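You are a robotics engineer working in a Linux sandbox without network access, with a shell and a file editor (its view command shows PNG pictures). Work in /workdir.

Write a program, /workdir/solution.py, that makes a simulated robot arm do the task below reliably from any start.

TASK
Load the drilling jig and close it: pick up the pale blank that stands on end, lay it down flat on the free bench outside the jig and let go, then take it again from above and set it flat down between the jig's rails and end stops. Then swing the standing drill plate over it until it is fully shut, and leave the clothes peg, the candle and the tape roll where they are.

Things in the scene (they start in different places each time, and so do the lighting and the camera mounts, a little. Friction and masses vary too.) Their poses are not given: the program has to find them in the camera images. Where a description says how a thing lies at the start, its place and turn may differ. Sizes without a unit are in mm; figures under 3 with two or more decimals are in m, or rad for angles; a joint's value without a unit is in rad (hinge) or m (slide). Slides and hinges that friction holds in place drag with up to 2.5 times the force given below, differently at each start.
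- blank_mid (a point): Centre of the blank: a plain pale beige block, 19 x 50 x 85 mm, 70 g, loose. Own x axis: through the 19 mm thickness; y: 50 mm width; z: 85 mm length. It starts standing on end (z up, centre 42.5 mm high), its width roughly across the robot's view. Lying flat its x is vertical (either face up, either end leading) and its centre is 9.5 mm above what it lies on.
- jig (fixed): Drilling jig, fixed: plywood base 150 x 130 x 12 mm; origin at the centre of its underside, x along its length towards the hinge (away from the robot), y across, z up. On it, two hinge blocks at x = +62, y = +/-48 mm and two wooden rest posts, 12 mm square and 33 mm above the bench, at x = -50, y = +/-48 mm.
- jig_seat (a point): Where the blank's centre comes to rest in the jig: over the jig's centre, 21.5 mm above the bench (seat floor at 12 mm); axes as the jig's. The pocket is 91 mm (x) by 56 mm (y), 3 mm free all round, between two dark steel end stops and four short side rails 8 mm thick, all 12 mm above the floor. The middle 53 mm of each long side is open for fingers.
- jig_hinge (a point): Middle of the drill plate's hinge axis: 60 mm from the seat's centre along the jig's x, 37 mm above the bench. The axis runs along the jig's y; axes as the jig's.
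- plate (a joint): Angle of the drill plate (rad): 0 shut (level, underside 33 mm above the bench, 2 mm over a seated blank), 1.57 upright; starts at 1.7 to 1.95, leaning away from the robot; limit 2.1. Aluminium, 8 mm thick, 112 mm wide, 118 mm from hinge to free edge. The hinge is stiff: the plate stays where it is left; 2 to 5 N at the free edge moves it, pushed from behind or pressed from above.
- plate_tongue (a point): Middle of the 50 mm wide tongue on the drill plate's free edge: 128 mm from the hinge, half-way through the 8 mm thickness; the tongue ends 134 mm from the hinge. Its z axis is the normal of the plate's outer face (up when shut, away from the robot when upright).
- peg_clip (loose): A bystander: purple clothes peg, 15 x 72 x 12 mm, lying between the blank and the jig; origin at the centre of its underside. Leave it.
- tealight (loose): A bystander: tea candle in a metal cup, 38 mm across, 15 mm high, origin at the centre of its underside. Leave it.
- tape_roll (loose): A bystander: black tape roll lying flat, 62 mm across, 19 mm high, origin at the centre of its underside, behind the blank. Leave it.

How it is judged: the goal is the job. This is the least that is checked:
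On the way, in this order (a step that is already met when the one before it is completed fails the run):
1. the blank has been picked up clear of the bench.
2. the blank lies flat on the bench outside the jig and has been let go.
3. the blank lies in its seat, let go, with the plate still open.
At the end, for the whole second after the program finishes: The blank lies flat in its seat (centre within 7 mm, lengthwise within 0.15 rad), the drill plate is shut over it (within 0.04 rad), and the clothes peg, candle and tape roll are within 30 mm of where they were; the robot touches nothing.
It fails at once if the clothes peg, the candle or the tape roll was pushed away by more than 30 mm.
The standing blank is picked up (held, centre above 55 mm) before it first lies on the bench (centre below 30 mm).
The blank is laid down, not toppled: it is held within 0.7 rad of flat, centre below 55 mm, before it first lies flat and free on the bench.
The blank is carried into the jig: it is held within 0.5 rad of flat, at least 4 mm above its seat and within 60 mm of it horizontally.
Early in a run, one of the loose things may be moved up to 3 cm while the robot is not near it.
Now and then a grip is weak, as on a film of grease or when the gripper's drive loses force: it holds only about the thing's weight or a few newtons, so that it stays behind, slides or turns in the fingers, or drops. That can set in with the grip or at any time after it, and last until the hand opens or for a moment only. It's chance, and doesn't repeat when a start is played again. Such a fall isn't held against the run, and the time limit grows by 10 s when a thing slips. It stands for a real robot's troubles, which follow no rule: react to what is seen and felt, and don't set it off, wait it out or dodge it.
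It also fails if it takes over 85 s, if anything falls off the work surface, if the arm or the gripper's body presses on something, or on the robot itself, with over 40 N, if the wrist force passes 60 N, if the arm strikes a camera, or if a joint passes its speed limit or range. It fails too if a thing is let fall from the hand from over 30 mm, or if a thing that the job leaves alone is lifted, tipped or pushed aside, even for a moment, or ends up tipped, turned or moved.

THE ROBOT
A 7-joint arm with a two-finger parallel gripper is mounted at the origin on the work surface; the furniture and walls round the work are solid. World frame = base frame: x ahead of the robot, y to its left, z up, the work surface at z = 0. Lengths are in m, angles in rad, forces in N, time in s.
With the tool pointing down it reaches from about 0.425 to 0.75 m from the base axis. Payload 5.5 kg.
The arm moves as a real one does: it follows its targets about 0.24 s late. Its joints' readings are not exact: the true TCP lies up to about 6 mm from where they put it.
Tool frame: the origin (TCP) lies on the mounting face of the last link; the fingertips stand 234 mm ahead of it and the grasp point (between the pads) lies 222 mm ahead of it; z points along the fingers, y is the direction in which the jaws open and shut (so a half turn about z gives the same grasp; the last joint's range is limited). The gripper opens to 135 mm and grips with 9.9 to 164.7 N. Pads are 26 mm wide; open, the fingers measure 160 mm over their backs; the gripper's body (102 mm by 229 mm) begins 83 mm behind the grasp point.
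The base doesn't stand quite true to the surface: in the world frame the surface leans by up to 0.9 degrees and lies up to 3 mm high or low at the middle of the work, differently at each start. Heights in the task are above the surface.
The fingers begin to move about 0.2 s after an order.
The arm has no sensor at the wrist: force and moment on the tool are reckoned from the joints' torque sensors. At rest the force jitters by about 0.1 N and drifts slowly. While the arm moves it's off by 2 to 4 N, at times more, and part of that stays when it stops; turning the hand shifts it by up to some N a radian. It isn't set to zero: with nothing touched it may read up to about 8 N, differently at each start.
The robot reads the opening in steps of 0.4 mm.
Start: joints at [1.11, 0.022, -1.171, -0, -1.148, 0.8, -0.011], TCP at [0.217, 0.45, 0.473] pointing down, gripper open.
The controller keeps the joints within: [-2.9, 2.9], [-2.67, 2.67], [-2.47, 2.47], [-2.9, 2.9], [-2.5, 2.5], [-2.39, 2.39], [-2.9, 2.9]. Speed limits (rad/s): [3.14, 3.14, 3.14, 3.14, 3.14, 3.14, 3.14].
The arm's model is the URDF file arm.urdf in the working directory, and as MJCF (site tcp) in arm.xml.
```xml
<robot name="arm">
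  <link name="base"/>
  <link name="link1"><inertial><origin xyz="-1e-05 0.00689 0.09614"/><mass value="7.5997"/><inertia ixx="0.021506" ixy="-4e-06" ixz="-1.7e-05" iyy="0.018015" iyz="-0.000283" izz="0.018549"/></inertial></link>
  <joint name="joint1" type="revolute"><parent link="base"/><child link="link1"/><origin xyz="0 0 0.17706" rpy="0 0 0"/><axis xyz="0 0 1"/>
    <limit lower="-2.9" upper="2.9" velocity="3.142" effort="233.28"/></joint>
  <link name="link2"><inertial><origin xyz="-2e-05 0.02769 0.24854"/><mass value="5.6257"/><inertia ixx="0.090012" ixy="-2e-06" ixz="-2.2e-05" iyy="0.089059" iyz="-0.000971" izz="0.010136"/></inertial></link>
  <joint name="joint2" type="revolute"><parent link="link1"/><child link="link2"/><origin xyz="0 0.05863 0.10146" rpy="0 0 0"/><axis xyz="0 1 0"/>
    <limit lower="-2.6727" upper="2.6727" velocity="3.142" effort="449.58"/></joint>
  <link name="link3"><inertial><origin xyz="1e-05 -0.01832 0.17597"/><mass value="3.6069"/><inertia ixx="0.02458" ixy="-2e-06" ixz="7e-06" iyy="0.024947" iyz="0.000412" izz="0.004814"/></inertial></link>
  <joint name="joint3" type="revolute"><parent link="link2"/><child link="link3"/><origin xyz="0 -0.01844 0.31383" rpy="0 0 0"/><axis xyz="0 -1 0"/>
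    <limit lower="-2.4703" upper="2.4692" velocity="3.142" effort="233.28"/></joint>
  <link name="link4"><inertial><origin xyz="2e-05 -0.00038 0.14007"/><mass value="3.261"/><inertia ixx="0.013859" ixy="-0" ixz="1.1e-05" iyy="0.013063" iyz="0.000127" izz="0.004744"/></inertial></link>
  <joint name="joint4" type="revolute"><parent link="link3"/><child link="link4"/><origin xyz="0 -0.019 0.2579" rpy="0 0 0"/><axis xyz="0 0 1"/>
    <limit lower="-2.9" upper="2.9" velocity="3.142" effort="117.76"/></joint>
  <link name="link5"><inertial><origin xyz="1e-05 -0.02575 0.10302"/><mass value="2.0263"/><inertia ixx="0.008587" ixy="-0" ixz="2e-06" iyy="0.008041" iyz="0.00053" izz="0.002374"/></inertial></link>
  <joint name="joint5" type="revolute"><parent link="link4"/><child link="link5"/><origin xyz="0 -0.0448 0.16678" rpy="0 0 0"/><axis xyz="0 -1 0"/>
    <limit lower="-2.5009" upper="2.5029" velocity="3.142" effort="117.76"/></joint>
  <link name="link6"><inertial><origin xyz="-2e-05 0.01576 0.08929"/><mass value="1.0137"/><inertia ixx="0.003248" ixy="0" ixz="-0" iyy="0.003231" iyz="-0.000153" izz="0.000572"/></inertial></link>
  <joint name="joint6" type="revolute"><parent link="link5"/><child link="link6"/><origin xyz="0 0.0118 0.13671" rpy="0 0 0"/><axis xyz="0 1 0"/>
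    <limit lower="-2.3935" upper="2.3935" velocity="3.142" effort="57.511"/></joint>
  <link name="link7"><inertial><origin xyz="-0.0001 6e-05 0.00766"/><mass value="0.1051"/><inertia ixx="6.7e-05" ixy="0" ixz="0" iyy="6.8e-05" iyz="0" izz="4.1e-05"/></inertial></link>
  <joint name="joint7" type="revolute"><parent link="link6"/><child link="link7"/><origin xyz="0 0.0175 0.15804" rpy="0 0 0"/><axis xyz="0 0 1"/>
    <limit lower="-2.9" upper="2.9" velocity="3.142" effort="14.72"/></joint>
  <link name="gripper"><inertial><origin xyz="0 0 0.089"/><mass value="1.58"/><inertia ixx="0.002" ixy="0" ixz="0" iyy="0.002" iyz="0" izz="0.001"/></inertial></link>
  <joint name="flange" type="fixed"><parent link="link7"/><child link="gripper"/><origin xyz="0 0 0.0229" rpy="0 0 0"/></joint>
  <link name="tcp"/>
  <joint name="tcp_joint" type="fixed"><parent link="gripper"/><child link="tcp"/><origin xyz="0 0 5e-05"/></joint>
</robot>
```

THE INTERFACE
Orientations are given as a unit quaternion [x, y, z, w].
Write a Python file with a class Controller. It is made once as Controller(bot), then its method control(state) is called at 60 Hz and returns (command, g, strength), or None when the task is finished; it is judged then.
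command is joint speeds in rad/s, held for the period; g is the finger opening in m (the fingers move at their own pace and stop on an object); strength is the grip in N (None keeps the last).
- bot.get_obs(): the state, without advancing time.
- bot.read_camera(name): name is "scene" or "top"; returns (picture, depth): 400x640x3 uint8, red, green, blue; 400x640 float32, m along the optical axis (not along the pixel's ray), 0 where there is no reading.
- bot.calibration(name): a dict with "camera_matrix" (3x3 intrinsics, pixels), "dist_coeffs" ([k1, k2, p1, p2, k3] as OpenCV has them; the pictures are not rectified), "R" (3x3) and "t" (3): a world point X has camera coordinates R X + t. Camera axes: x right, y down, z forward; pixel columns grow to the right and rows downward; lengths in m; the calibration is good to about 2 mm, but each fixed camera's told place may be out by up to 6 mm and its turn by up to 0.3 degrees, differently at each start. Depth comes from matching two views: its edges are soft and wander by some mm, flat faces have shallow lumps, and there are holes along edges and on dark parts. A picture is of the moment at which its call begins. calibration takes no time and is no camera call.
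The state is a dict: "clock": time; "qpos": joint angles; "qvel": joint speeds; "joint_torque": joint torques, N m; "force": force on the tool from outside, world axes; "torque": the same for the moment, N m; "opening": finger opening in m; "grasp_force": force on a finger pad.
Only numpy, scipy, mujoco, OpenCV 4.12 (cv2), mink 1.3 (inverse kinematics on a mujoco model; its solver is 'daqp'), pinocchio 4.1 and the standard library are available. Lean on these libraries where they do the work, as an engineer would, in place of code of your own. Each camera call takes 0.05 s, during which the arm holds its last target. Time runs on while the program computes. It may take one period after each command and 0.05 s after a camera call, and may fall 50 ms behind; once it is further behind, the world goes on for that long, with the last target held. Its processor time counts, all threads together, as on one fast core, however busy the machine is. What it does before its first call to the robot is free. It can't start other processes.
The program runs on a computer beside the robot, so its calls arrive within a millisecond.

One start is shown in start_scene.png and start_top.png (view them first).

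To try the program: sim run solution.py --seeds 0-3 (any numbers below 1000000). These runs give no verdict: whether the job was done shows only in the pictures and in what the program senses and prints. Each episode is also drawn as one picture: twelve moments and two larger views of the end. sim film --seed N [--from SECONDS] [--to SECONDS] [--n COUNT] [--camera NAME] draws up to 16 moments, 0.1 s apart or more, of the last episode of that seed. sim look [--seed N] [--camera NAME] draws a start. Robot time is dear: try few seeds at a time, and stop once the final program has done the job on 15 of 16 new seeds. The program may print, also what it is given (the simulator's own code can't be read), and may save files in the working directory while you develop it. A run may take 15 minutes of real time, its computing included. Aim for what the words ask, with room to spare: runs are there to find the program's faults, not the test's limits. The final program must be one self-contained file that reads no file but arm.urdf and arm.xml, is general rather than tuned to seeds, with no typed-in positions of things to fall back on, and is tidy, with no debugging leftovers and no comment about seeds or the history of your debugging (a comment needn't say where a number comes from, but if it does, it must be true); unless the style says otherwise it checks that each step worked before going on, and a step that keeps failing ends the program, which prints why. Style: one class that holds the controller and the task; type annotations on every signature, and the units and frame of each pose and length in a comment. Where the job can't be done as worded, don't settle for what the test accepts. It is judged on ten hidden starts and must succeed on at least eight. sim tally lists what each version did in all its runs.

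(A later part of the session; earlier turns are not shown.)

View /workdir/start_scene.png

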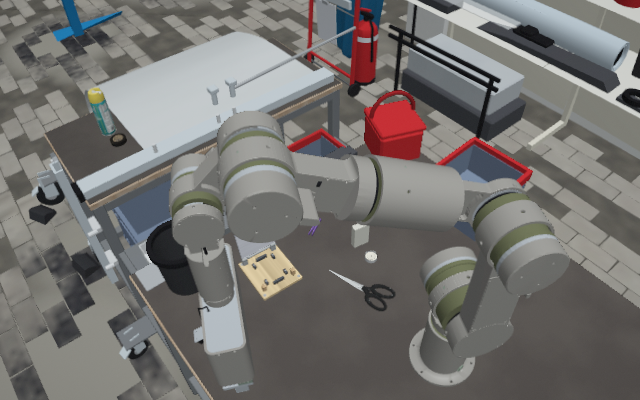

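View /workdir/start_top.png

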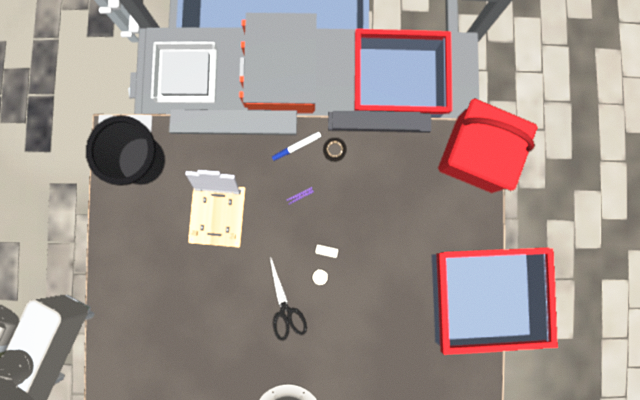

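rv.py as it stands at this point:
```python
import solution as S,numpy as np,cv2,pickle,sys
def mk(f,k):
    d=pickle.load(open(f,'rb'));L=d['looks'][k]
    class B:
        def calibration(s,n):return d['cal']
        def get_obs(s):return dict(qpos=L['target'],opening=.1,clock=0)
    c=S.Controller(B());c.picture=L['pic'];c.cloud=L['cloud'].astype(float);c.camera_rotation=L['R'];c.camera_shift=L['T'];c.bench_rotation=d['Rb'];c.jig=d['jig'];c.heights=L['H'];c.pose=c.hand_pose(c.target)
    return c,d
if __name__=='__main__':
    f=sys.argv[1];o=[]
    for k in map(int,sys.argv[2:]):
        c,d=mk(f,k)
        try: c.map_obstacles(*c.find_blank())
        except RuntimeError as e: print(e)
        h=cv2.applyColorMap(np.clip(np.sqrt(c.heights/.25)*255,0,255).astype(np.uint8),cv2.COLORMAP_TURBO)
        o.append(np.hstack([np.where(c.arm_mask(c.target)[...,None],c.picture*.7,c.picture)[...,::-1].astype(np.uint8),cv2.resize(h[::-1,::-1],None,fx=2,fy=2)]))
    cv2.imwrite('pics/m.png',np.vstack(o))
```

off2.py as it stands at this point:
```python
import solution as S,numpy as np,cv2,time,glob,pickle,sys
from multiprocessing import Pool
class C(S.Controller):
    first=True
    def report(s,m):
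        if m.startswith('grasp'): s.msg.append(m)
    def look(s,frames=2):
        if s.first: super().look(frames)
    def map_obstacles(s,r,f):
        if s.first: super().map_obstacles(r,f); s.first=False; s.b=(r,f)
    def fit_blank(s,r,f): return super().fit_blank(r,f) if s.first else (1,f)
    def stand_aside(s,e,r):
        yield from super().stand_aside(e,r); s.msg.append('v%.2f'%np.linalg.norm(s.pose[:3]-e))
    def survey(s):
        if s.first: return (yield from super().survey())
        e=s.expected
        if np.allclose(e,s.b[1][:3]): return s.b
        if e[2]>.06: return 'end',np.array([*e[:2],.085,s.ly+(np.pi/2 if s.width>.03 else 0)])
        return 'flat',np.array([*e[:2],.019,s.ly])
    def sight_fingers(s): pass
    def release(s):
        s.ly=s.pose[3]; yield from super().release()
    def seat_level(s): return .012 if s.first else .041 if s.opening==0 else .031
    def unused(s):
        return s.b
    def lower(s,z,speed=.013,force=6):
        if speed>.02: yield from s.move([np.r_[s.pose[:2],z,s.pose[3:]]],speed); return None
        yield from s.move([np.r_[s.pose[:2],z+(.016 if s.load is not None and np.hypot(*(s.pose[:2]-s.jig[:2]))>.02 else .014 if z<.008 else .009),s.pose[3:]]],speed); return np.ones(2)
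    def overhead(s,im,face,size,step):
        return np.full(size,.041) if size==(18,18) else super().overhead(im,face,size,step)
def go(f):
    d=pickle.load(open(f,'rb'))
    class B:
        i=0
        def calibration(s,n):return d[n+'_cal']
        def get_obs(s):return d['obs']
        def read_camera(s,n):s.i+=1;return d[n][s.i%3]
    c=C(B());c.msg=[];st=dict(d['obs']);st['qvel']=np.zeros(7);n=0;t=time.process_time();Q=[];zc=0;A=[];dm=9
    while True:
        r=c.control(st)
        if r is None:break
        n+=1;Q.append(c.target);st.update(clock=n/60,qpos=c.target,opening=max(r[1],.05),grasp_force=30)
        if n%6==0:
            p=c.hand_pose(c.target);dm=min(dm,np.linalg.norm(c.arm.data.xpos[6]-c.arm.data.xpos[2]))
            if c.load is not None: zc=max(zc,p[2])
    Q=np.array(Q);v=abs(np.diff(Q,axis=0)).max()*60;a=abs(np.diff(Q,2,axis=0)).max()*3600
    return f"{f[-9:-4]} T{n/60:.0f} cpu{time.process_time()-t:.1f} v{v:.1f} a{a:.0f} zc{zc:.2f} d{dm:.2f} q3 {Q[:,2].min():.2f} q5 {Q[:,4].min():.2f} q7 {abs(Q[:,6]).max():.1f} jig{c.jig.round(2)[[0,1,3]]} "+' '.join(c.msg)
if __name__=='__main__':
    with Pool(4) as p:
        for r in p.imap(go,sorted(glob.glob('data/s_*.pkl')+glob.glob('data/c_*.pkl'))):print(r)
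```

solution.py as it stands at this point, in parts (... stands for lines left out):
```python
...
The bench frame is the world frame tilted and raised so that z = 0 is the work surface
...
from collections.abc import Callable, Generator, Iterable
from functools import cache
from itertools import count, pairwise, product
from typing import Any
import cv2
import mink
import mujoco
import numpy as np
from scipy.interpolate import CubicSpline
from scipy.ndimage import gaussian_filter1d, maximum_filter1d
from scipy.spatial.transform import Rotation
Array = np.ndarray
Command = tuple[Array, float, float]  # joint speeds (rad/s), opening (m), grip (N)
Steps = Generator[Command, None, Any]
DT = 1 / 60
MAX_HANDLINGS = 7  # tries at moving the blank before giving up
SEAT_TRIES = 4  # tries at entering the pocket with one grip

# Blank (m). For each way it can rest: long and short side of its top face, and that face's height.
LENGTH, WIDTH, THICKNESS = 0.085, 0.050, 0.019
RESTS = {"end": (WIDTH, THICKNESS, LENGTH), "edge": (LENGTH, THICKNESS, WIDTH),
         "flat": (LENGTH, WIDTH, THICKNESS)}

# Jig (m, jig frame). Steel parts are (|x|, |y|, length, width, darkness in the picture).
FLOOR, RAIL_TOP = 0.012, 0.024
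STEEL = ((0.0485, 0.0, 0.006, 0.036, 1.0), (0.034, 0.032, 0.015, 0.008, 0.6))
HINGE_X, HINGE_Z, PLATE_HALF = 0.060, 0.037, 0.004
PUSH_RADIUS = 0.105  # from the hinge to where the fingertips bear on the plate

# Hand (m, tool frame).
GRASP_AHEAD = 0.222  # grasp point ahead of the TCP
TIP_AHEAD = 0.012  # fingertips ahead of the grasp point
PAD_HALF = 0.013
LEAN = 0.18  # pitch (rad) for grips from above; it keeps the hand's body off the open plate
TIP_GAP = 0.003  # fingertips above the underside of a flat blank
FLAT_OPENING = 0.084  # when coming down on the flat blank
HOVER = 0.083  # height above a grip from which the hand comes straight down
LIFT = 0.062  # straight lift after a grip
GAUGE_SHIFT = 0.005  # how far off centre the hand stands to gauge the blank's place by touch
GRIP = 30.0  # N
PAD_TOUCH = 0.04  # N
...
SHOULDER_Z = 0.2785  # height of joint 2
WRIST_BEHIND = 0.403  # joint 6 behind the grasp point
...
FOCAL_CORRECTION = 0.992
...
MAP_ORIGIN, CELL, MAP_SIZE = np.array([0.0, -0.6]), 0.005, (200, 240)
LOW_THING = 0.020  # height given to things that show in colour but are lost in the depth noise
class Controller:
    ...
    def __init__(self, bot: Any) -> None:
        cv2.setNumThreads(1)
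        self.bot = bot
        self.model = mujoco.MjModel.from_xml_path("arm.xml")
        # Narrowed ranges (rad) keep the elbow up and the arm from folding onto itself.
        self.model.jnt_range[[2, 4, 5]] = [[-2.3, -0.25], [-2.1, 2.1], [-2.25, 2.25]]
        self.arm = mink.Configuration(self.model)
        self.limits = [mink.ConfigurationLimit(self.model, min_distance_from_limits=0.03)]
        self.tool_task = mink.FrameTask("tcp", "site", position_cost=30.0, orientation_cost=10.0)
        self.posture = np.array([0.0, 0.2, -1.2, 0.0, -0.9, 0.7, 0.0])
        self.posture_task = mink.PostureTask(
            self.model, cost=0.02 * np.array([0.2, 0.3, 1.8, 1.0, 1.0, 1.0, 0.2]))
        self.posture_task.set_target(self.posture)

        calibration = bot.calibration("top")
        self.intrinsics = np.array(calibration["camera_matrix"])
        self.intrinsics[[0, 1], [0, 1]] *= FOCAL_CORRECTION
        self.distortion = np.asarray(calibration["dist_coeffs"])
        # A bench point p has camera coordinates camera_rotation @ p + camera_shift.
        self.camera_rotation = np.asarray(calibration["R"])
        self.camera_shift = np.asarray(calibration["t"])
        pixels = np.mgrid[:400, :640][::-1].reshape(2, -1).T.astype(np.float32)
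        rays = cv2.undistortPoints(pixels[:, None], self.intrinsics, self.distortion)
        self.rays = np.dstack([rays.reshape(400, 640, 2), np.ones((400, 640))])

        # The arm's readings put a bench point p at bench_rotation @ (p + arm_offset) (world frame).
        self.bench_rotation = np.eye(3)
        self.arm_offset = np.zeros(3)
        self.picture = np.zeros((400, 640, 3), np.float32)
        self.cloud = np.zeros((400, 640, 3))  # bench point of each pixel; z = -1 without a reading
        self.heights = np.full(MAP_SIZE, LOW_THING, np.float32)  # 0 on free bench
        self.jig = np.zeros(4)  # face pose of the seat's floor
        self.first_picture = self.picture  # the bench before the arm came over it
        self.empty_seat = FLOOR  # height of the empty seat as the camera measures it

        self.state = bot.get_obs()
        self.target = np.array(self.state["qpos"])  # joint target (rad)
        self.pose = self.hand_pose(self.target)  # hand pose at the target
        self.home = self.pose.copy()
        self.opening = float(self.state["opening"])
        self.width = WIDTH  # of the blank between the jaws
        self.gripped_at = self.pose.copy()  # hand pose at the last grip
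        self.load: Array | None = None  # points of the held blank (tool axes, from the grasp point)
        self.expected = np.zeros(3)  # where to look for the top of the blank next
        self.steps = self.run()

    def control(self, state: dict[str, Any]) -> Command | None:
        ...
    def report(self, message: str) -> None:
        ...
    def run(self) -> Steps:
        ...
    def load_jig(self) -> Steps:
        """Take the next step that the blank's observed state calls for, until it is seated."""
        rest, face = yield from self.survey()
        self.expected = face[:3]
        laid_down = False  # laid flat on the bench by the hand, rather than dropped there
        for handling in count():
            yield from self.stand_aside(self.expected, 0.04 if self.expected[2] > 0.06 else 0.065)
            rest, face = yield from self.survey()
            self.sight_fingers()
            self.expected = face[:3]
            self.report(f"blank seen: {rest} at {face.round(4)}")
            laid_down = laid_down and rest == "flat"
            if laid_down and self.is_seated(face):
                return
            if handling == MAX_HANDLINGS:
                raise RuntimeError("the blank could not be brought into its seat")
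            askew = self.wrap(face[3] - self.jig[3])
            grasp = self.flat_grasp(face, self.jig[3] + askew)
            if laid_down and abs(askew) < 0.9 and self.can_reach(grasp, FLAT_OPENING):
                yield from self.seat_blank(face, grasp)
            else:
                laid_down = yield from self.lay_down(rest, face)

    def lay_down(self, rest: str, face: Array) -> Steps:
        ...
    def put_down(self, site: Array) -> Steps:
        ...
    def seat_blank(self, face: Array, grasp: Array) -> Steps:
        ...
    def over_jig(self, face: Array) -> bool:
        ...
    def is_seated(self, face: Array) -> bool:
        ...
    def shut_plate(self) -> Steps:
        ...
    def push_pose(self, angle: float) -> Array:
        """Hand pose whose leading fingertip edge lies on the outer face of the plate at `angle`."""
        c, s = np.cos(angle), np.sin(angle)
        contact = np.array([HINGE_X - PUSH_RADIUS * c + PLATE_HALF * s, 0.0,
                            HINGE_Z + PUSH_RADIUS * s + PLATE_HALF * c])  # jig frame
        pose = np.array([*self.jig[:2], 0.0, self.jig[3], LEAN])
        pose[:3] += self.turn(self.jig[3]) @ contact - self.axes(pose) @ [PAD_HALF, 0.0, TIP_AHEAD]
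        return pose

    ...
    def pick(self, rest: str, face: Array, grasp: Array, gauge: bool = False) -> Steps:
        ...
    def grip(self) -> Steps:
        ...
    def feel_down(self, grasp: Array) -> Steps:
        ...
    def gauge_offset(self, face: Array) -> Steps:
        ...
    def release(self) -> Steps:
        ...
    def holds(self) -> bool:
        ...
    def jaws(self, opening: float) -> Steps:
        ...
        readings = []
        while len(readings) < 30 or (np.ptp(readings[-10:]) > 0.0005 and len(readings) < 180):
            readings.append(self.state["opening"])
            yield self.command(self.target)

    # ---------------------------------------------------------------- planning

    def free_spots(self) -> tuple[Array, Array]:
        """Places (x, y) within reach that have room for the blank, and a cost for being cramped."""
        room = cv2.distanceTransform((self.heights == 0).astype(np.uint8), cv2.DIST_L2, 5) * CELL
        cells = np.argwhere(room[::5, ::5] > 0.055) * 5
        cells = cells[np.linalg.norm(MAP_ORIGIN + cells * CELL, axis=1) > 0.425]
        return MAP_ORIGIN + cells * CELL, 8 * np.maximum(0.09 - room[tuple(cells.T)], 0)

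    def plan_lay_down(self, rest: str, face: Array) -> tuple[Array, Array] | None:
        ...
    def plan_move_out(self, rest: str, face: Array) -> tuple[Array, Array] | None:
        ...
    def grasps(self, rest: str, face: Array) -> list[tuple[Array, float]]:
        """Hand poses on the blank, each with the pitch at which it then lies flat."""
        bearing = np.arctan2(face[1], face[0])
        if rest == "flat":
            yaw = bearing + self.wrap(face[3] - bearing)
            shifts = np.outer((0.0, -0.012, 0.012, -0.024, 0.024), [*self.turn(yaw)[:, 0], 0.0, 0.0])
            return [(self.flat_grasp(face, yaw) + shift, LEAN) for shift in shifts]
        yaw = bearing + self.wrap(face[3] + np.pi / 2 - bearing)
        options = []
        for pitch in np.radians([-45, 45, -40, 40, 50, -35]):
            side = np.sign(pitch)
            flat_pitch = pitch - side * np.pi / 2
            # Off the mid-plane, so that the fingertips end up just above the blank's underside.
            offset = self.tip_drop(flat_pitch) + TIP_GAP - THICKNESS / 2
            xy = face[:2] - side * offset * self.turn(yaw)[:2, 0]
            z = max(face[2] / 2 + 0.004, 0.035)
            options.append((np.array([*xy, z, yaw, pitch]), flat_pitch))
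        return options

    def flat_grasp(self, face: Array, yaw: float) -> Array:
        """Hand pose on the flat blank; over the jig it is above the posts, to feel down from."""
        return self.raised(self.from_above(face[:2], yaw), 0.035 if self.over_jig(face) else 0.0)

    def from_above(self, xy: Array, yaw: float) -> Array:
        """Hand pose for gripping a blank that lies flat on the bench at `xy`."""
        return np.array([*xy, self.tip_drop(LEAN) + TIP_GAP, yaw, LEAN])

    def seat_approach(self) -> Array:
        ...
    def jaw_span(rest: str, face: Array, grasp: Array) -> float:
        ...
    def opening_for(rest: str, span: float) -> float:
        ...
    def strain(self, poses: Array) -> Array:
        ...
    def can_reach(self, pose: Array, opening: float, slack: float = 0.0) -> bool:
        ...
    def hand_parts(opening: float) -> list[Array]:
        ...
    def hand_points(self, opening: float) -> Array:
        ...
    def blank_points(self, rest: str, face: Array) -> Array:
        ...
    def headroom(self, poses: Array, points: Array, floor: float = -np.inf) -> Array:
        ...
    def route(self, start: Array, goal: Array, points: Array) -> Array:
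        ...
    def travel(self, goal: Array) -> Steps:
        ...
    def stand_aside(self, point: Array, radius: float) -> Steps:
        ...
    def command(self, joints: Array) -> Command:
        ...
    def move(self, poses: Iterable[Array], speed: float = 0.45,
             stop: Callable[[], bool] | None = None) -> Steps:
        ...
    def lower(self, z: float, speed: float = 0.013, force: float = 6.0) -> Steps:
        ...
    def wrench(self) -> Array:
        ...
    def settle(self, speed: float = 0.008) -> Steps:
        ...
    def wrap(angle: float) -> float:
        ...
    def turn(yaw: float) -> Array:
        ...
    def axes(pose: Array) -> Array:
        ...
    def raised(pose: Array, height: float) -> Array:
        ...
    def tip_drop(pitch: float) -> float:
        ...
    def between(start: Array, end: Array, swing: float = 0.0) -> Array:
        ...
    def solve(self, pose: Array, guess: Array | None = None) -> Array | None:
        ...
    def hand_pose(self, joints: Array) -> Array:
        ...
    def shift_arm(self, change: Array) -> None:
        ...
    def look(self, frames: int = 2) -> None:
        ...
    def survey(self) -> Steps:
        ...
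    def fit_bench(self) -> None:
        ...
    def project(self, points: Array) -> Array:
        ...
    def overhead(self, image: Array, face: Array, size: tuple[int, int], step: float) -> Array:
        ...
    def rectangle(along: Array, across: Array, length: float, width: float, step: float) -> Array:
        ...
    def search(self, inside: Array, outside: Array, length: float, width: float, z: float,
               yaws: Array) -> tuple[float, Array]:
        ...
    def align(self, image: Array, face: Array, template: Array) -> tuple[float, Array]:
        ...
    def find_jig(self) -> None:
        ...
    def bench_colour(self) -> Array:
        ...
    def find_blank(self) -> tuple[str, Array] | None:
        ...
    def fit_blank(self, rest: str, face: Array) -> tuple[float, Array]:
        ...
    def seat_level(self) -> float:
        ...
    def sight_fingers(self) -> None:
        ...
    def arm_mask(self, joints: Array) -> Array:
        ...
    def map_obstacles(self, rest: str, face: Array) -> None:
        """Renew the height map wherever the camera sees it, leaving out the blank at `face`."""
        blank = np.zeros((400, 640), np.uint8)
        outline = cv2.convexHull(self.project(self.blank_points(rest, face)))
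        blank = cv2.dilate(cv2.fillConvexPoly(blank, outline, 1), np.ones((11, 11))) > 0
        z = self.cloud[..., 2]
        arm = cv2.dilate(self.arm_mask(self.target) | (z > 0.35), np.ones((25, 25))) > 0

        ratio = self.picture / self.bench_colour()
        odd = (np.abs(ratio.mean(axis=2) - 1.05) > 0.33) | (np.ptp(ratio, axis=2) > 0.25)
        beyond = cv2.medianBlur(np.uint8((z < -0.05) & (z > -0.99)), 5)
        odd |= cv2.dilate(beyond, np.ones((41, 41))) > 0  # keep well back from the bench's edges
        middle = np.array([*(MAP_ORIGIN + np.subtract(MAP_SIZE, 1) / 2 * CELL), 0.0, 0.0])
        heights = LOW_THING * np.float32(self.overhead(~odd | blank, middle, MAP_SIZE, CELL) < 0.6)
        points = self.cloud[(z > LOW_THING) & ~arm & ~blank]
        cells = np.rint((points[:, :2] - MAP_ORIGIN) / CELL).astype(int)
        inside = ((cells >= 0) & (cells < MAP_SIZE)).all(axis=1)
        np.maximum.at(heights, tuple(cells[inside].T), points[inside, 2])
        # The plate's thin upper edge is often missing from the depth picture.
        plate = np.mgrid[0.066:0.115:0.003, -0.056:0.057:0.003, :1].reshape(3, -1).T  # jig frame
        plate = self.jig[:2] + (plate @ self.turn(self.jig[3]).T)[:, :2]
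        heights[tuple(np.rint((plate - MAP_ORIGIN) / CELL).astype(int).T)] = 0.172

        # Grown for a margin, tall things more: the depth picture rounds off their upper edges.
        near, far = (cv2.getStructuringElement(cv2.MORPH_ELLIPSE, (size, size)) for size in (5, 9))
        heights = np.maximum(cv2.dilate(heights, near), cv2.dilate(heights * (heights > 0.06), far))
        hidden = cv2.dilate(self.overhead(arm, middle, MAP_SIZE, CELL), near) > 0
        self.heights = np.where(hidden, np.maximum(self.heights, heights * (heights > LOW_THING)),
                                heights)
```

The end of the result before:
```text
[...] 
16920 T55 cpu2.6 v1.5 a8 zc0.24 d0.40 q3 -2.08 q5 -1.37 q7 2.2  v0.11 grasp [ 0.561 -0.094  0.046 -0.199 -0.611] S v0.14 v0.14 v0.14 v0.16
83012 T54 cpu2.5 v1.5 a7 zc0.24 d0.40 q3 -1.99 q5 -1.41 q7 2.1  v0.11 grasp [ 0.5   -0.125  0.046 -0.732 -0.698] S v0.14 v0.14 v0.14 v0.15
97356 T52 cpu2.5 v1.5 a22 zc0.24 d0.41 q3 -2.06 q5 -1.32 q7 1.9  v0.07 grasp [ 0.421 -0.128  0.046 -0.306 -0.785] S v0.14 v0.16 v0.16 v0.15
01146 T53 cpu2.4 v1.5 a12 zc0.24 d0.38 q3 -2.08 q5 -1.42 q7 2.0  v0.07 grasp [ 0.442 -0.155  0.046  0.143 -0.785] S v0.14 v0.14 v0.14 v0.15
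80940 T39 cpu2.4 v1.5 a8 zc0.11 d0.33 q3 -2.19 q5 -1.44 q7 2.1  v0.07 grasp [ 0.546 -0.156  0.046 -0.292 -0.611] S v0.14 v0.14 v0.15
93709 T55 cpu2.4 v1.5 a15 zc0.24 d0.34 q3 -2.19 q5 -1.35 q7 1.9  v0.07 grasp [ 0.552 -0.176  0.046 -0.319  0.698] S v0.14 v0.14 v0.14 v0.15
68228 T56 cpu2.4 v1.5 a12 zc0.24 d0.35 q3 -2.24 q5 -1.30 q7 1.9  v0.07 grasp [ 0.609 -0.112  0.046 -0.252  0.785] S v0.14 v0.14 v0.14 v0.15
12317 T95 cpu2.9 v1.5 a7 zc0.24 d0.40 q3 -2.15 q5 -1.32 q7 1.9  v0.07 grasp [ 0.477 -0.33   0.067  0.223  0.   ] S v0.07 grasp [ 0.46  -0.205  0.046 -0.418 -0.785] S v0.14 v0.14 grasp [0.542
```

```bash
cd /workdir; python3 - <<'E'
s=open('solution.py').read()
def rep(a,b):
    global s
    assert s.count(a)==1,a
    s=s.replace(a,b)
def block(a,b,new):
    global s
    i=s.index(a);j=s.index(b,i);s=s[:i]+new+s[j:]
i=s.index("        # The plate's thin upper edge")
s=s[:i]+'''
        # Grown for a margin, tall things more: the depth picture rounds off their upper edges.
        centres = MAP_ORIGIN + np.moveaxis(np.indices(MAP_SIZE), 0, -1) * CELL
        x, y = np.moveaxis((centres - self.jig[:2]) @ self.turn(self.jig[3])[:2, :2], -1, 0)
        beside = np.abs(y) < 0.075  # x and y are in the jig frame
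        heights = np.where(beside & (np.abs(x - 0.03) < 0.1), np.minimum(heights, LOW_THING), heights)
        near, far = (cv2.getStructuringElement(cv2.MORPH_ELLIPSE, (size, size)) for size in (5, 9))
        heights = np.maximum(cv2.dilate(heights, near), cv2.dilate(heights * (heights > 0.06), far))
        # The jig is known better from its dimensions than from depth.
        heights = np.maximum(heights, POST_TOP * (beside & (np.abs(x) < 0.075)), dtype=np.float32)
        heights[beside & (x > HINGE_X - PLATE_HALF) & (x < 0.13)] = PLATE_TOP
        hidden = cv2.dilate(self.overhead(arm, middle, MAP_SIZE, CELL), near) > 0
        self.heights = np.where(hidden, np.maximum(self.heights, heights * (heights > LOW_THING)),
                                heights)
'''
rep("FLOOR, RAIL_TOP = 0.012, 0.024","FLOOR, RAIL_TOP, POST_TOP, PLATE_TOP = 0.012, 0.024, 0.033, 0.172  # heights; the plate upright")
rep("0.035 if self.over_jig(face) else 0.0)","POST_TOP + 0.004 if self.over_jig(face) else 0.0)")
open('solution.py','w').write(s)
s=open('off2.py').read()
rep("opening=max(r[1],.05)","opening=max(r[1],c.width)")
rep("        return 'flat',np.array([*e[:2],.019,s.ly])","""        if np.hypot(*(e[:2]-s.jig[:2]))<.02:
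            s.k=getattr(s,'k',0)+1; return 'flat',s.jig+([.006,.004,.019,.1] if s.k==1 and len(sys.argv)>1 else 0)
        return 'flat',np.array([*e[:2],.019,s.ly])""")
open('off2.py','w').write(s)
E
export OMP_NUM_THREADS=1 OPENBLAS_NUM_THREADS=1; python3 off2.py 1 | sed -E 's/site \[[^]]*\]/S/g; s/jig\[[^]]*\]//' | cut -c1-190
```

```text
Stopped at 28.5 s: found no way to take the blank and lay it on free bench
71844 T53 cpu2.4 v1.5 a17 zc0.11 d0.37 q3 -2.09 q5 -1.35 q7 2.1  v0.07 grasp [ 0.492 -0.14   0.046 -0.258 -0.698] S v0.14 v0.16 v0.14 v0.15
72330 T66 cpu2.4 v1.5 a6 zc0.11 d0.42 q3 -2.11 q5 -1.31 q7 2.2  v0.07 grasp [ 0.504 -0.212  0.046 -0.5   -0.611] S v0.14 v0.14 grasp [0.557 0.213 0.054 0.327 0.18 ] S v0.14 v0.14 v0.15
72950 T64 cpu2.5 v1.5 a13 zc0.11 d0.41 q3 -2.02 q5 -1.45 q7 2.1  v0.07 grasp [ 0.523 -0.188  0.046 -0.586 -0.698] S v0.14 v0.14 grasp [ 0.513  0.224  0.054 -0.059  0.18 ] S v0.14 v0.14 v0.15
73727 T51 cpu2.3 v1.5 a6 zc0.11 d0.29 q3 -2.25 q5 -1.39 q7 1.9  v0.08 grasp [ 0.497 -0.068  0.046  0.452  0.785] S v0.14 v0.14 v0.14 v0.15
57919 T53 cpu2.4 v1.5 a17 zc0.11 d0.37 q3 -2.09 q5 -1.35 q7 2.1  v0.07 grasp [ 0.492 -0.14   0.046 -0.258 -0.698] S v0.14 v0.16 v0.14 v0.15
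79707 T64 cpu2.4 v1.5 a13 zc0.11 d0.41 q3 -2.02 q5 -1.45 q7 2.1  v0.07 grasp [ 0.523 -0.188  0.046 -0.586 -0.698] S v0.14 v0.14 grasp [ 0.513  0.224  0.054 -0.059  0.18 ] S v0.14 v0.14 v0.15
89427 T51 cpu2.4 v1.5 a13 zc0.12 d0.39 q3 -2.05 q5 -1.49 q7 2.2  v0.07 grasp [ 0.429 -0.11   0.046 -0.086 -0.785] S v0.14 v0.14 v0.14 v0.15
42324 T62 cpu2.5 v1.5 a9 zc0.13 d0.39 q3 -2.00 q5 -1.42 q7 2.0  v0.07 grasp [ 0.479 -0.047  0.067 -1.374  0.   ] S v0.07 grasp [ 0.486 -0.128  0.046 -0.257 -0.785] S v0.14 v0.14 v0.14 v0.15
13333 T53 cpu2.3 v1.5 a11 zc0.11 d0.32 q3 -2.18 q5 -1.34 q7 1.9  v0.07 grasp [ 0.51  -0.154  0.046  0.321  0.785] S v0.14 v0.14 v0.14 v0.15
49958 T64 cpu2.4 v1.5 a16 zc0.13 d0.41 q3 -2.13 q5 -1.38 q7 2.0  v0.07 grasp [ 0.516 -0.272  0.067 -1.459  0.   ] S v0.08 grasp [ 0.46  -0.205  0.046 -0.418 -0.698] S v0.14 v0.14 v0.14 v0.15
24558 T53 cpu2.3 v1.5 a5 zc0.11 d0.39 q3 -2.05 q5 -1.48 q7 2.3  v0.07 grasp [ 0.469 -0.237  0.046 -0.444 -0.698] S v0.14 v0.14 v0.14 v0.15
99864 T55 cpu2.3 v1.5 a17 zc0.11 d0.35 q3 -2.14 q5 -1.31 q7 1.9  v0.07 grasp [ 0.577 -0.14   0.046 -0.155  0.698] S v0.14 v0.14 v0.14 v0.15
68941 T50 cpu2.3 v1.5 a15 zc0.12 d0.36 q3 -2.11 q5 -1.48 q7 2.3  v0.07 grasp [ 0.517 -0.08   0.046  0.236 -0.698] S v0.14 v0.14 v0.14 v0.15
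24934 T53 cpu2.7 v1.5 a14 zc0.11 d0.36 q3 -2.20 q5 -1.47 q7 2.1  v0.07 grasp [ 0.471 -0.166  0.046  0.534 -0.785] S v0.14 v0.14 v0.14 v0.15
70874 T62 cpu2.4 v1.5 a11 zc0.13 d0.42 q3 -2.02 q5 -1.38 q7 2.0  v0.07 grasp [ 0.419 -0.223  0.067 -0.281  0.   ] S v0.07 grasp [ 0.46  -0.205  0.046 -0.418 -0.698] S v0.14 v0.14 v0.14 v0.15
10598 T29 cpu2.0 v1.5 a5 zc0.11 d0.42 q3 -2.05 q5 -1.31 q7 1.9  v0.07 grasp [ 0.441 -0.15   0.046  0.475 -0.785] S v0.14 v0.14
70135 T63 cpu2.4 v1.5 a12 zc0.13 d0.42 q3 -1.97 q5 -1.34 q7 2.0  v0.07 grasp [ 0.384 -0.245  0.067 -1.722  0.   ] S v0.07 grasp [ 0.41  -0.179  0.046 -0.412 -0.785] S v0.14 v0.14 v0.14 v0.15
40329 T51 cpu2.2 v1.5 a5 zc0.11 d0.43 q3 -2.05 q5 -1.30 q7 1.9  v0.07 grasp [ 0.428 -0.099  0.046 -0.471 -0.785] S v0.14 v0.14 v0.14 v0.15
97043 T53 cpu2.3 v1.5 a8 zc0.11 d0.31 q3 -2.24 q5 -1.37 q7 1.9  v0.07 grasp [ 0.521 -0.201  0.046 -0.151  0.698] S v0.14 v0.14 v0.14 v0.15
79162 T52 cpu2.3 v1.5 a13 zc0.11 d0.39 q3 -2.16 q5 -1.35 q7 2.2  v0.07 grasp [ 0.466 -0.275  0.046 -0.251 -0.611] S v0.14 v0.16 v0.16 v0.15
13296 T61 cpu2.3 v1.5 a8 zc0.13 d0.45 q3 -1.89 q5 -1.32 q7 1.9  v0.07 grasp [ 0.413 -0.204  0.067 -0.275  0.   ] S v0.07 grasp [ 0.435 -0.179  0.046 -0.391 -0.785] S v0.14 v0.14 v0.14 v0.15
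66729 T63 cpu2.3 v1.5 a8 zc0.13 d0.40 q3 -2.03 q5 -1.45 q7 2.2  v0.07 grasp [ 0.52  -0.05   0.046 -0.222 -0.698] S v0.14 v0.14 grasp [ 0.511  0.227  0.054 -0.071  0.18 ] S v0.14 v0.14 v0.15
77445 T52 cpu2.2 v1.5 a5 zc0.11 d0.39 q3 -2.17 q5 -1.33 q7 1.9  v0.07 grasp [ 0.416 -0.148  0.046 -0.207 -0.785] S v0.14 v0.14 v0.14 v0.15
34776 T54 cpu2.2 v1.5 a14 zc0.11 d0.36 q3 -2.12 q5 -1.32 q7 1.9  v0.07 grasp [ 0.558 -0.214  0.046 -0.087  0.698] S v0.14 v0.14 v0.14 v0.15
96314 T53 cpu2.2 v1.5 a7 zc0.11 d0.42 q3 -2.07 q5 -1.32 q7 2.1  v0.08 grasp [ 0.526 -0.081  0.046 -0.352 -0.698] S v0.14 v0.14 v0.14 v0.16
25095 T64 cpu2.3 v1.5 a7 zc0.13 d0.36 q3 -2.15 q5 -1.31 q7 1.9  v0.07 grasp [ 0.605 -0.292  0.067 -1.522  0.3  ] S v0.07 grasp [ 0.59  -0.246  0.046 -0.395  0.785] S v0.14 v0.14 v0.14 v0.15
16920 T54 cpu2.4 v1.5 a8 zc0.13 d0.40 q3 -2.07 q5 -1.37 q7 2.2  v0.11 grasp [ 0.561 -0.094  0.046 -0.199 -0.611] S v0.14 v0.14 v0.14 v0.16
83012 T51 cpu2.3 v1.5 a10 zc0.12 d0.43 q3 -1.99 q5 -1.34 q7 2.1  v0.11 grasp [ 0.5   -0.125  0.046 -0.732 -0.698] S v0.14 v0.14 v0.14 v0.15
97356 T51 cpu2.2 v1.5 a11 zc0.11 d0.42 q3 -1.99 q5 -1.30 q7 1.9  v0.07 grasp [ 0.421 -0.128  0.046 -0.306 -0.785] S v0.14 v0.16 v0.16 v0.15
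01146 T52 cpu2.2 v1.5 a12 zc0.11 d0.38 q3 -2.07 q5 -1.42 q7 2.0  v0.07 grasp [ 0.442 -0.155  0.046  0.143 -0.785] S v0.14 v0.14 v0.14 v0.15
80940 T53 cpu2.3 v1.5 a7 zc0.11 d0.33 q3 -2.19 q5 -1.44 q7 2.1  v0.07 grasp [ 0.546 -0.156  0.046 -0.292 -0.611] S v0.14 v0.14 v0.14 v0.15
93709 T54 cpu2.3 v1.5 a14 zc0.12 d0.34 q3 -2.19 q5 -1.35 q7 1.9  v0.07 grasp [ 0.552 -0.176  0.046 -0.319  0.698] S v0.14 v0.14 v0.14 v0.15
68228 T66 cpu2.3 v1.5 a10 zc0.11 d0.35 q3 -2.24 q5 -1.31 q7 1.9  v0.07 grasp [ 0.609 -0.112  0.046 -0.252  0.785] S v0.14 v0.14 grasp [0.566 0.177 0.054 0.168 0.18 ] S v0.14 v0.14 v0.15
12317 T76 cpu2.4 v1.5 a7 zc0.13 d0.40 q3 -2.15 q5 -1.32 q7 1.9  v0.07 grasp [ 0.477 -0.33   0.067  0.223  0.   ] S v0.07 grasp [ 0.46  -0.205  0.046 -0.418 -0.785] S v0.14 v0.14 grasp [0.548
```

```bash
cd /workdir; python3 - <<'E'
s=open('solution.py').read()
def rep(a,b):
    global s
    assert s.count(a)==1,a
    s=s.replace(a,b)
rep("LEAN = 0.18  # pitch (rad) for grips from above; it keeps the hand's body off the open plate","LEANS = (0.18, 0.3, 0.42)  # pitches (rad) for work from above, keeping the body off the plate")
rep("self.jig[3], LEAN])\n        pose[:3]","self.jig[3], LEANS[0]])\n        pose[:3]")
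rep("+ shift, LEAN) for","+ shift, self.lean) for")
rep("self.tip_drop(LEAN) + TIP_GAP, yaw, LEAN])","self.tip_drop(self.lean) + TIP_GAP, yaw, self.lean])")
rep("        self.expected = face[:3]\n        laid_down","        self.expected = face[:3]\n        self.choose_lean()\n        laid_down")
rep("    def free_spots(",'''    def choose_lean(self) -> None:
        """Lean back no further than it takes for the hand to have room over the seat."""
        for lean in LEANS:
            self.lean = lean
            if self.can_reach(self.flat_grasp(self.jig, self.jig[3]), FLAT_OPENING, 0.01):
                return

    def free_spots(''')
rep("        self.width = WIDTH  #","        self.lean = LEANS[0]  # pitch for gripping the flat blank\n        self.width = WIDTH  #")
open('solution.py','w').write(s)
E
grep -n "LEAN\b" solution.py; sed -i "s/jig{c.jig/lean{c.lean} jig{c.jig/" off2.py; export OMP_NUM_THREADS=1 OPENBLAS_NUM_THREADS=1; python3 off2.py 1 | cut -c1-100 | grep -v lean0.18;  cat solution.py devtail.py > dev.py; sim run dev.py --seeds 23,13,25,4 | grep -vE "scores|drawn|printed|plate seen|gripped 0.049. 30"
```

```text
72330 T53 cpu2.3 v1.5 a6 zc0.11 d0.42 q3 -2.11 q5 -1.31 q7 2.2 lean0.42 jig[0.57 0.22 0.23] v0.07 gr
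72950 T51 cpu2.3 v1.5 a13 zc0.11 d0.43 q3 -2.02 q5 -1.37 q7 2.1 lean0.42 jig[ 0.53  0.22 -0.16] v0.0
79707 T51 cpu2.3 v1.5 a13 zc0.11 d0.43 q3 -2.02 q5 -1.37 q7 2.1 lean0.42 jig[ 0.53  0.22 -0.16] v0.0
10598 T63 cpu2.3 v1.5 a5 zc0.11 d0.42 q3 -2.05 q5 -1.31 q7 1.9 lean0.42 jig[ 0.57  0.21 -0.08] v0.07
66729 T50 cpu2.2 v1.5 a8 zc0.13 d0.40 q3 -2.03 q5 -1.37 q7 2.2 lean0.42 jig[ 0.53  0.22 -0.17] v0.07
68228 T55 cpu2.3 v1.5 a10 zc0.11 d0.34 q3 -2.24 q5 -1.35 q7 1.9 lean0.42 jig[0.57 0.18 0.07] v0.07 g
12317 T63 cpu2.4 v1.5 a7 zc0.13 d0.40 q3 -2.15 q5 -1.32 q7 1.9 lean0.42 jig[0.57 0.2  0.01] v0.07 gr
seed 23: ran (60.28 s, 4.6 s of it while the program computed)
  peaks (forces smoothed over 0.04 s; joint_speed as a share of its limit): {'wrist_N': 21.92, 'joint_speed': 0.46}
      0.0 s  jig [ 0.5646  0.1548  0.012  -0.156 ] match 0.95
      5.0 s  fingers 0.70 [3.09856945 1.84360173 0.        ]
      5.0 s  blank seen: end at [ 0.6154 -0.3135  0.085   1.6216]
      5.0 s  grasp [ 0.615 -0.314  0.067 -1.52   0.3  ] site [ 0.6   -0.25   0.067 -1.966  0.3  ]
     10.1 s  gripped 0.0188 29.7
     15.5 s  touch True -0.0037
     17.9 s  fingers 0.73 [2.11221547 0.73385681 0.        ]
     17.9 s  blank seen: end at [ 0.5989 -0.2502  0.085   1.1747]
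     17.9 s  grasp [ 0.589 -0.246  0.046 -0.396  0.785] site [ 0.375  0.2    0.021 -0.156 -0.785]
     30.2 s  touch True -0.0000
     32.7 s  fingers 0.79 [-4.94232702  2.13855177  0.        ]
     32.7 s  blank seen: flat at [0.3758 0.2009 0.019  2.9871]
     32.7 s  in jig frame [-0.1937  0.0162] rise 0.2629
     37.2 s  feel 0.0040
     39.3 s  gauge -0.0007 0.14
     45.1 s  seat touch [ 0.00532535 -0.01768526] 0.0013 True
     48.3 s  fingers 0.95 [ 3.80876007 -1.57903347  0.        ]
     48.3 s  blank seen: flat at [0.5664 0.1559 0.031  2.983 ]
     48.3 s  in jig frame [0.0016 0.0014] rise 0.0199
     56.6 s  plate touch [-0.01690155 -0.00638781] 0.0003
     58.9 s  done: the blank is seated and the plate is shut
    /workdir/data/r_21888107.pkl
seed 13: ran (45.16 s, 3.91 s of it while the program computed)
  peaks (forces smoothed over 0.04 s; joint_speed as a share of its limit): {'wrist_N': 26.6, 'joint_speed': 0.46}
      0.0 s  jig [ 0.575   0.2095  0.012  -0.0837] match 0.97
      4.4 s  fingers 0.95 [-5.67677808 -4.55787129  0.        ]
      4.4 s  blank seen: end at [ 0.425  -0.1824  0.085   2.0489]
      4.4 s  grasp [ 0.435 -0.177  0.046  0.478 -0.785] site [ 0.425  0.35   0.021 -0.084  0.785]
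     15.3 s  touch True 0.0085
     17.6 s  fingers 0.93 [-0.76795979  1.18753432  0.        ]
     17.6 s  blank seen: flat at [ 0.4294  0.3489  0.019  -0.0776]
     17.6 s  in jig frame [-0.1567  0.1267] rise -0.0005
     22.1 s  feel 0.0021
     24.2 s  gauge 0.0001 0.15
     30.1 s  seat touch [ 0.01452907 -0.02199748] 0.0004 True
     33.1 s  fingers 0.94 [ 0.31546159 -1.37858042  0.        ]
     33.1 s  blank seen: flat at [ 0.5759  0.2101  0.031  -0.0797]
     33.1 s  in jig frame [0.0009 0.0007] rise 0.0189
     41.5 s  plate touch [-0.01955333  0.00358168] -0.0003
     43.8 s  done: the blank is seated and the plate is shut
    /workdir/data/r_21871329.pkl
seed 25: ran (6.6 s, 2.13 s of it while the program computed)
  peaks (forces smoothed over 0.04 s; joint_speed as a share of its limit): {'wrist_N': 1.7, 'joint_speed': 0.2}
      0.0 s  jig [ 0.4708  0.0976  0.012  -0.0307] match 0.96
      4.2 s  fingers 0.94 [ 6.70206402 -0.28694575  0.        ]
      4.2 s  blank seen: end at [ 0.4913 -0.1181  0.085   0.8442]
      4.2 s  grasp [ 0.5   -0.126  0.046 -0.727 -0.785] site [ 0.4    0.275  0.021 -0.331  0.785]
    Stopped at 4.2 s: hand pose [ 0.503 -0.11   0.158 -0.229 -0.789] is out of reach
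    /workdir/data/r_21836050.pkl
seed 4: ran (57.88 s, 4.57 s of it while the program computed)
  peaks (forces smoothed over 0.04 s; joint_speed as a share of its limit): {'wrist_N': 25.83, 'joint_speed': 0.46}
      0.0 s  jig [ 0.4469  0.1674  0.012  -0.1686] match 0.95
      4.4 s  fingers 0.87 [ 4.36271703 -6.70572144  0.        ]
      4.4 s  blank seen: end at [ 0.4794 -0.0471  0.085   1.7642]
      4.4 s  grasp [ 0.479 -0.047  0.067 -1.377  0.   ] site [ 0.475 -0.125  0.067 -1.828  0.   ]
      9.0 s  gripped 0.0188 29.8
     13.8 s  touch True 0.0006
     16.6 s  fingers 0.88 [ 1.01132232 -0.98854801  0.        ]
     16.6 s  blank seen: end at [ 0.4732 -0.126   0.085   1.3177]
     16.6 s  grasp [ 0.484 -0.129  0.046 -0.253 -0.698] site [ 0.45   0.35   0.021 -0.169  0.873]
     28.0 s  touch True 0.0039
     30.3 s  fingers 0.89 [-0.97119677  0.23827891  0.        ]
     30.3 s  blank seen: flat at [0.4511 0.3502 0.019  2.9628]
     30.3 s  in jig frame [-0.0265  0.1808] rise 0.0011
     34.6 s  feel 0.0051
     36.7 s  gauge -0.0007 0.20
     42.7 s  seat touch [-0.00537286 -0.02430095] 0.0002 True
     45.9 s  fingers 0.96 [0.52434625 0.85150514 0.        ]
     45.9 s  blank seen: flat at [0.4473 0.1661 0.031  2.9769]
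     45.9 s  in jig frame [ 0.0007 -0.0012] rise 0.0200
     54.2 s  plate touch [-0.02085673 -0.00233246] -0.0009
     56.5 s  done: the blank is seated and the plate is shut
    /workdir/data/r_21880385.pkl
4 run
```

```bash
cd /workdir; cat > an10.py <<'E'
from rv import *
o=[]
for f,k in(('21888107',2),('21888107',4),('21888107',6),('21880385',2)):
    c,d=mk(f'data/r_{f}.pkl',k);first=d['looks'][0]['pic'];p=c.pose
    gain=np.median(c.picture[::8,::8]/(first[::8,::8]+1),axis=(0,1));D=np.abs(c.picture-np.minimum(gain*first,255)).max(2)
    F=np.r_[p[:3],p[3]]
    o.append(np.vstack([c.overhead(c.picture,F,(240,480),.0005)[...,::-1],np.dstack([np.clip(c.overhead(D,F,(240,480),.0005)*5,0,255)]*3)]).astype(np.uint8))
cv2.imwrite('pics/m.png',np.hstack(o))
rng=np.random.default_rng(0)
for lim in([[-2.3,-.25],[-2.1,2.1],[-2.25,2.25]],[[-2.3,-.15],[-2.1,2.1],[-2.33,2.33]]):
    c.model.jnt_range[[2,4,5]]=lim;c.limits=[S.mink.ConfigurationLimit(c.model,min_distance_from_limits=.03)];bad=[];n=0
    while n<1500:
        r,b=rng.uniform(.3,.8),rng.uniform(-.6,1);p=np.array([r*np.cos(b),r*np.sin(b),rng.uniform(.02,.25),b+rng.uniform(-1.3,1.3),rng.uniform(-.96,.96)])
        if c.strain(p)==np.inf or c.strain(p)<.05: continue
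        n+=1
        if c.solve(p) is None: bad.append([np.linalg.norm(p[:3]-.403*c.axes(p)[:,2]-[0,0,.2785]),p[2],p[3]-b,p[4],np.linalg.norm(c.tool_task.compute_error(c.arm))*1000])
    bad=np.array(bad);print(len(bad),bad[np.argsort(bad[:,0])][::max(1,len(bad)//12)].round(3))
E
python3 an10.py
```

View /workdir/pics/m.png

```text
8 [[ 0.323  0.02   0.138  0.864  9.282]
 [ 0.825  0.032 -0.84  -0.941  0.603]
 [ 0.827  0.183 -0.796 -0.863  1.082]
 [ 0.828  0.194 -0.448 -0.939  4.251]
 [ 0.829  0.213 -0.703 -0.936  8.702]
 [ 0.829  0.168 -1.    -0.89   4.868]
 [ 0.829  0.072 -1.215 -0.614  1.32 ]
 [ 0.83   0.233 -0.969 -0.732  2.867]]
3 [[ 3.5900e-01  4.6000e-02 -2.1000e-02  9.3100e-01  2.9754e+01]
 [ 8.2800e-01  1.2300e-01 -1.0720e+00 -7.3700e-01  1.2990e+00]
 [ 8.2900e-01  2.2900e-01  4.7400e-01 -7.4500e-01  8.2700e-01]]
```

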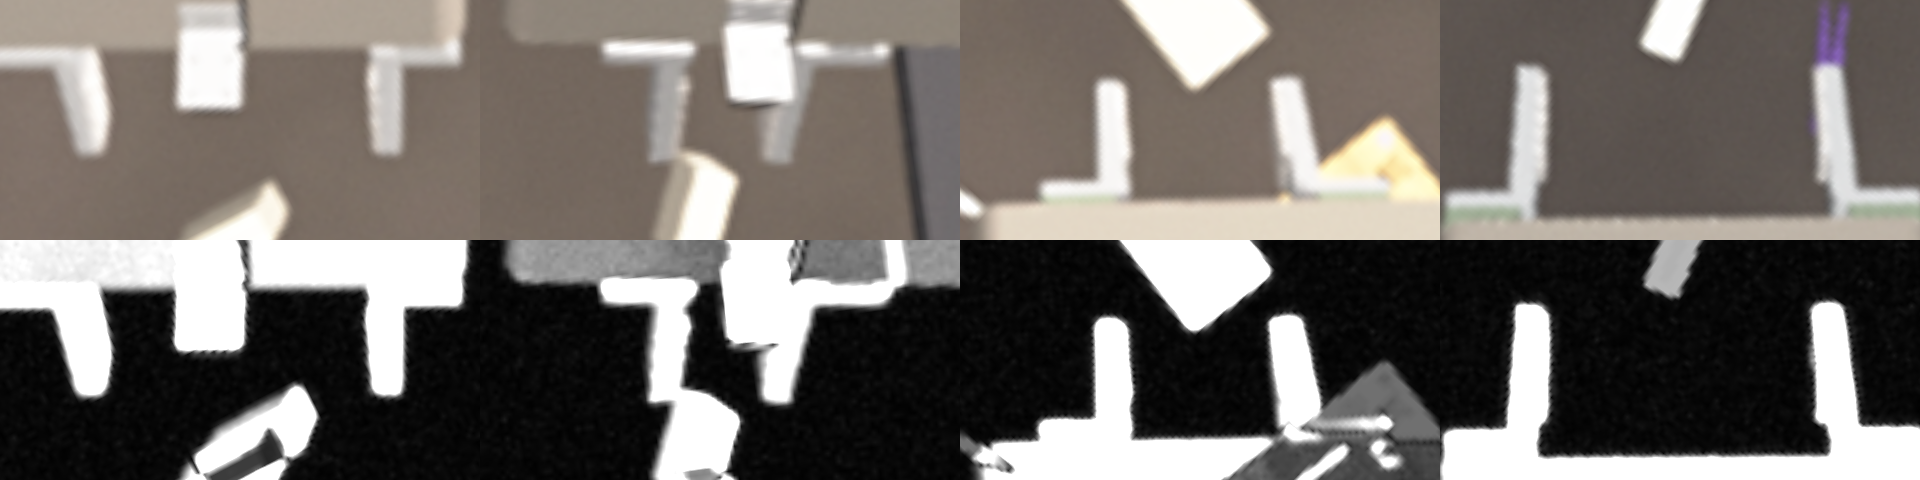

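```bash
cd /workdir; cat > an11.py <<'E'
from rv import *
for k in(2,4):
    c,d=mk('data/r_21888107.pkl',k);L=d['log'];c.arm_offset=L[np.searchsorted(L[:,0],d['looks'][k]['t'])+3,30:33];p=c.hand_pose(c.target);print(p.round(2))
    T=(c.cloud-p[:3])@c.axes(p);m=(abs(T[...,1])<.008)&(c.cloud[...,2]>.12)&(T[...,2]>-.25)&(abs(T[...,0])<.15)
    Q=T[m]*1000
    for z in range(-240,-20,15):
        s=(Q[:,2]>=z)&(Q[:,2]<z+15)
        if s.any():print(z,Q[s,0].min().round(),np.median(Q[s,0]).round(),s.sum())
im=cv2.imread('start_scene.png')[280:400,170:280];a=cv2.imread('pics/film_49_1.png')[890:1030,40:200]
cv2.imwrite('pics/m.png',np.hstack([cv2.resize(im,(660,720),interpolation=cv2.INTER_CUBIC),cv2.resize(a,(820,720),interpolation=cv2.INTER_CUBIC)]))
E
python3 an11.py
```

View /workdir/pics/m.png

```text
[ 0.56 -0.27  0.13 -0.45  0.8 ]
-240 -28.0 -27.0 44
-225 -34.0 -31.0 54
-210 -35.0 -34.0 37
-195 -34.0 -33.0 35
-180 -34.0 -33.0 32
-165 -32.0 -31.0 29
-150 -30.0 -30.0 32
-135 -32.0 -30.0 37
-120 -43.0 -34.0 53
-105 -54.0 -46.0 58
-90 -55.0 -50.0 15
[ 0.61 -0.2   0.13 -1.69  0.8 ]
-240 -29.0 -28.0 43
-225 -36.0 -33.0 59
-210 -36.0 -34.0 36
-195 -34.0 -32.0 37
-180 -34.0 -32.0 41
-165 -34.0 -33.0 37
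-150 -36.0 -34.0 39
-135 -37.0 -36.0 38
-120 -53.0 -40.0 59
-105 -58.0 -47.0 47
-90 -56.0 -43.0 20
-75 -26.0 -1.0 3
-60 -27.0 -25.0 5
-45 -3.0 6.0 4
-30 31.0 31.0 1
```

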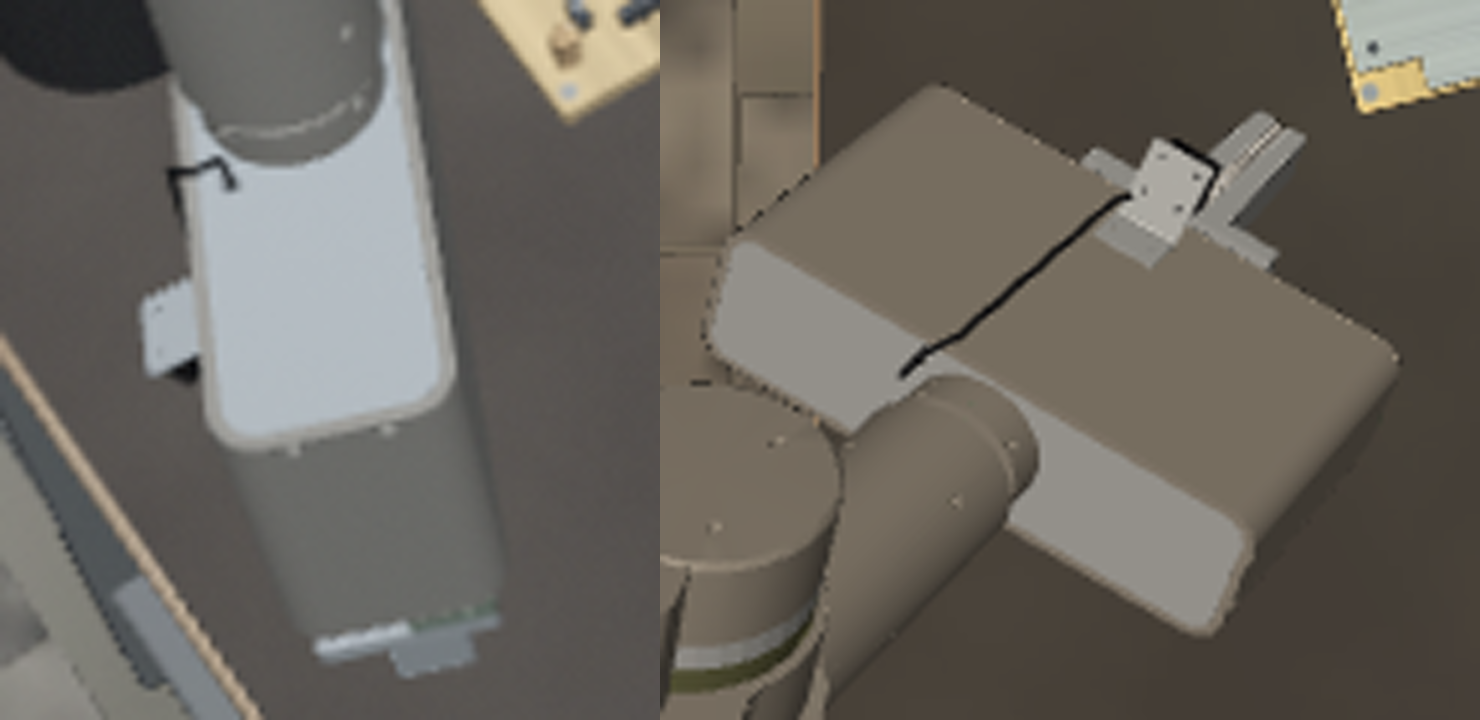

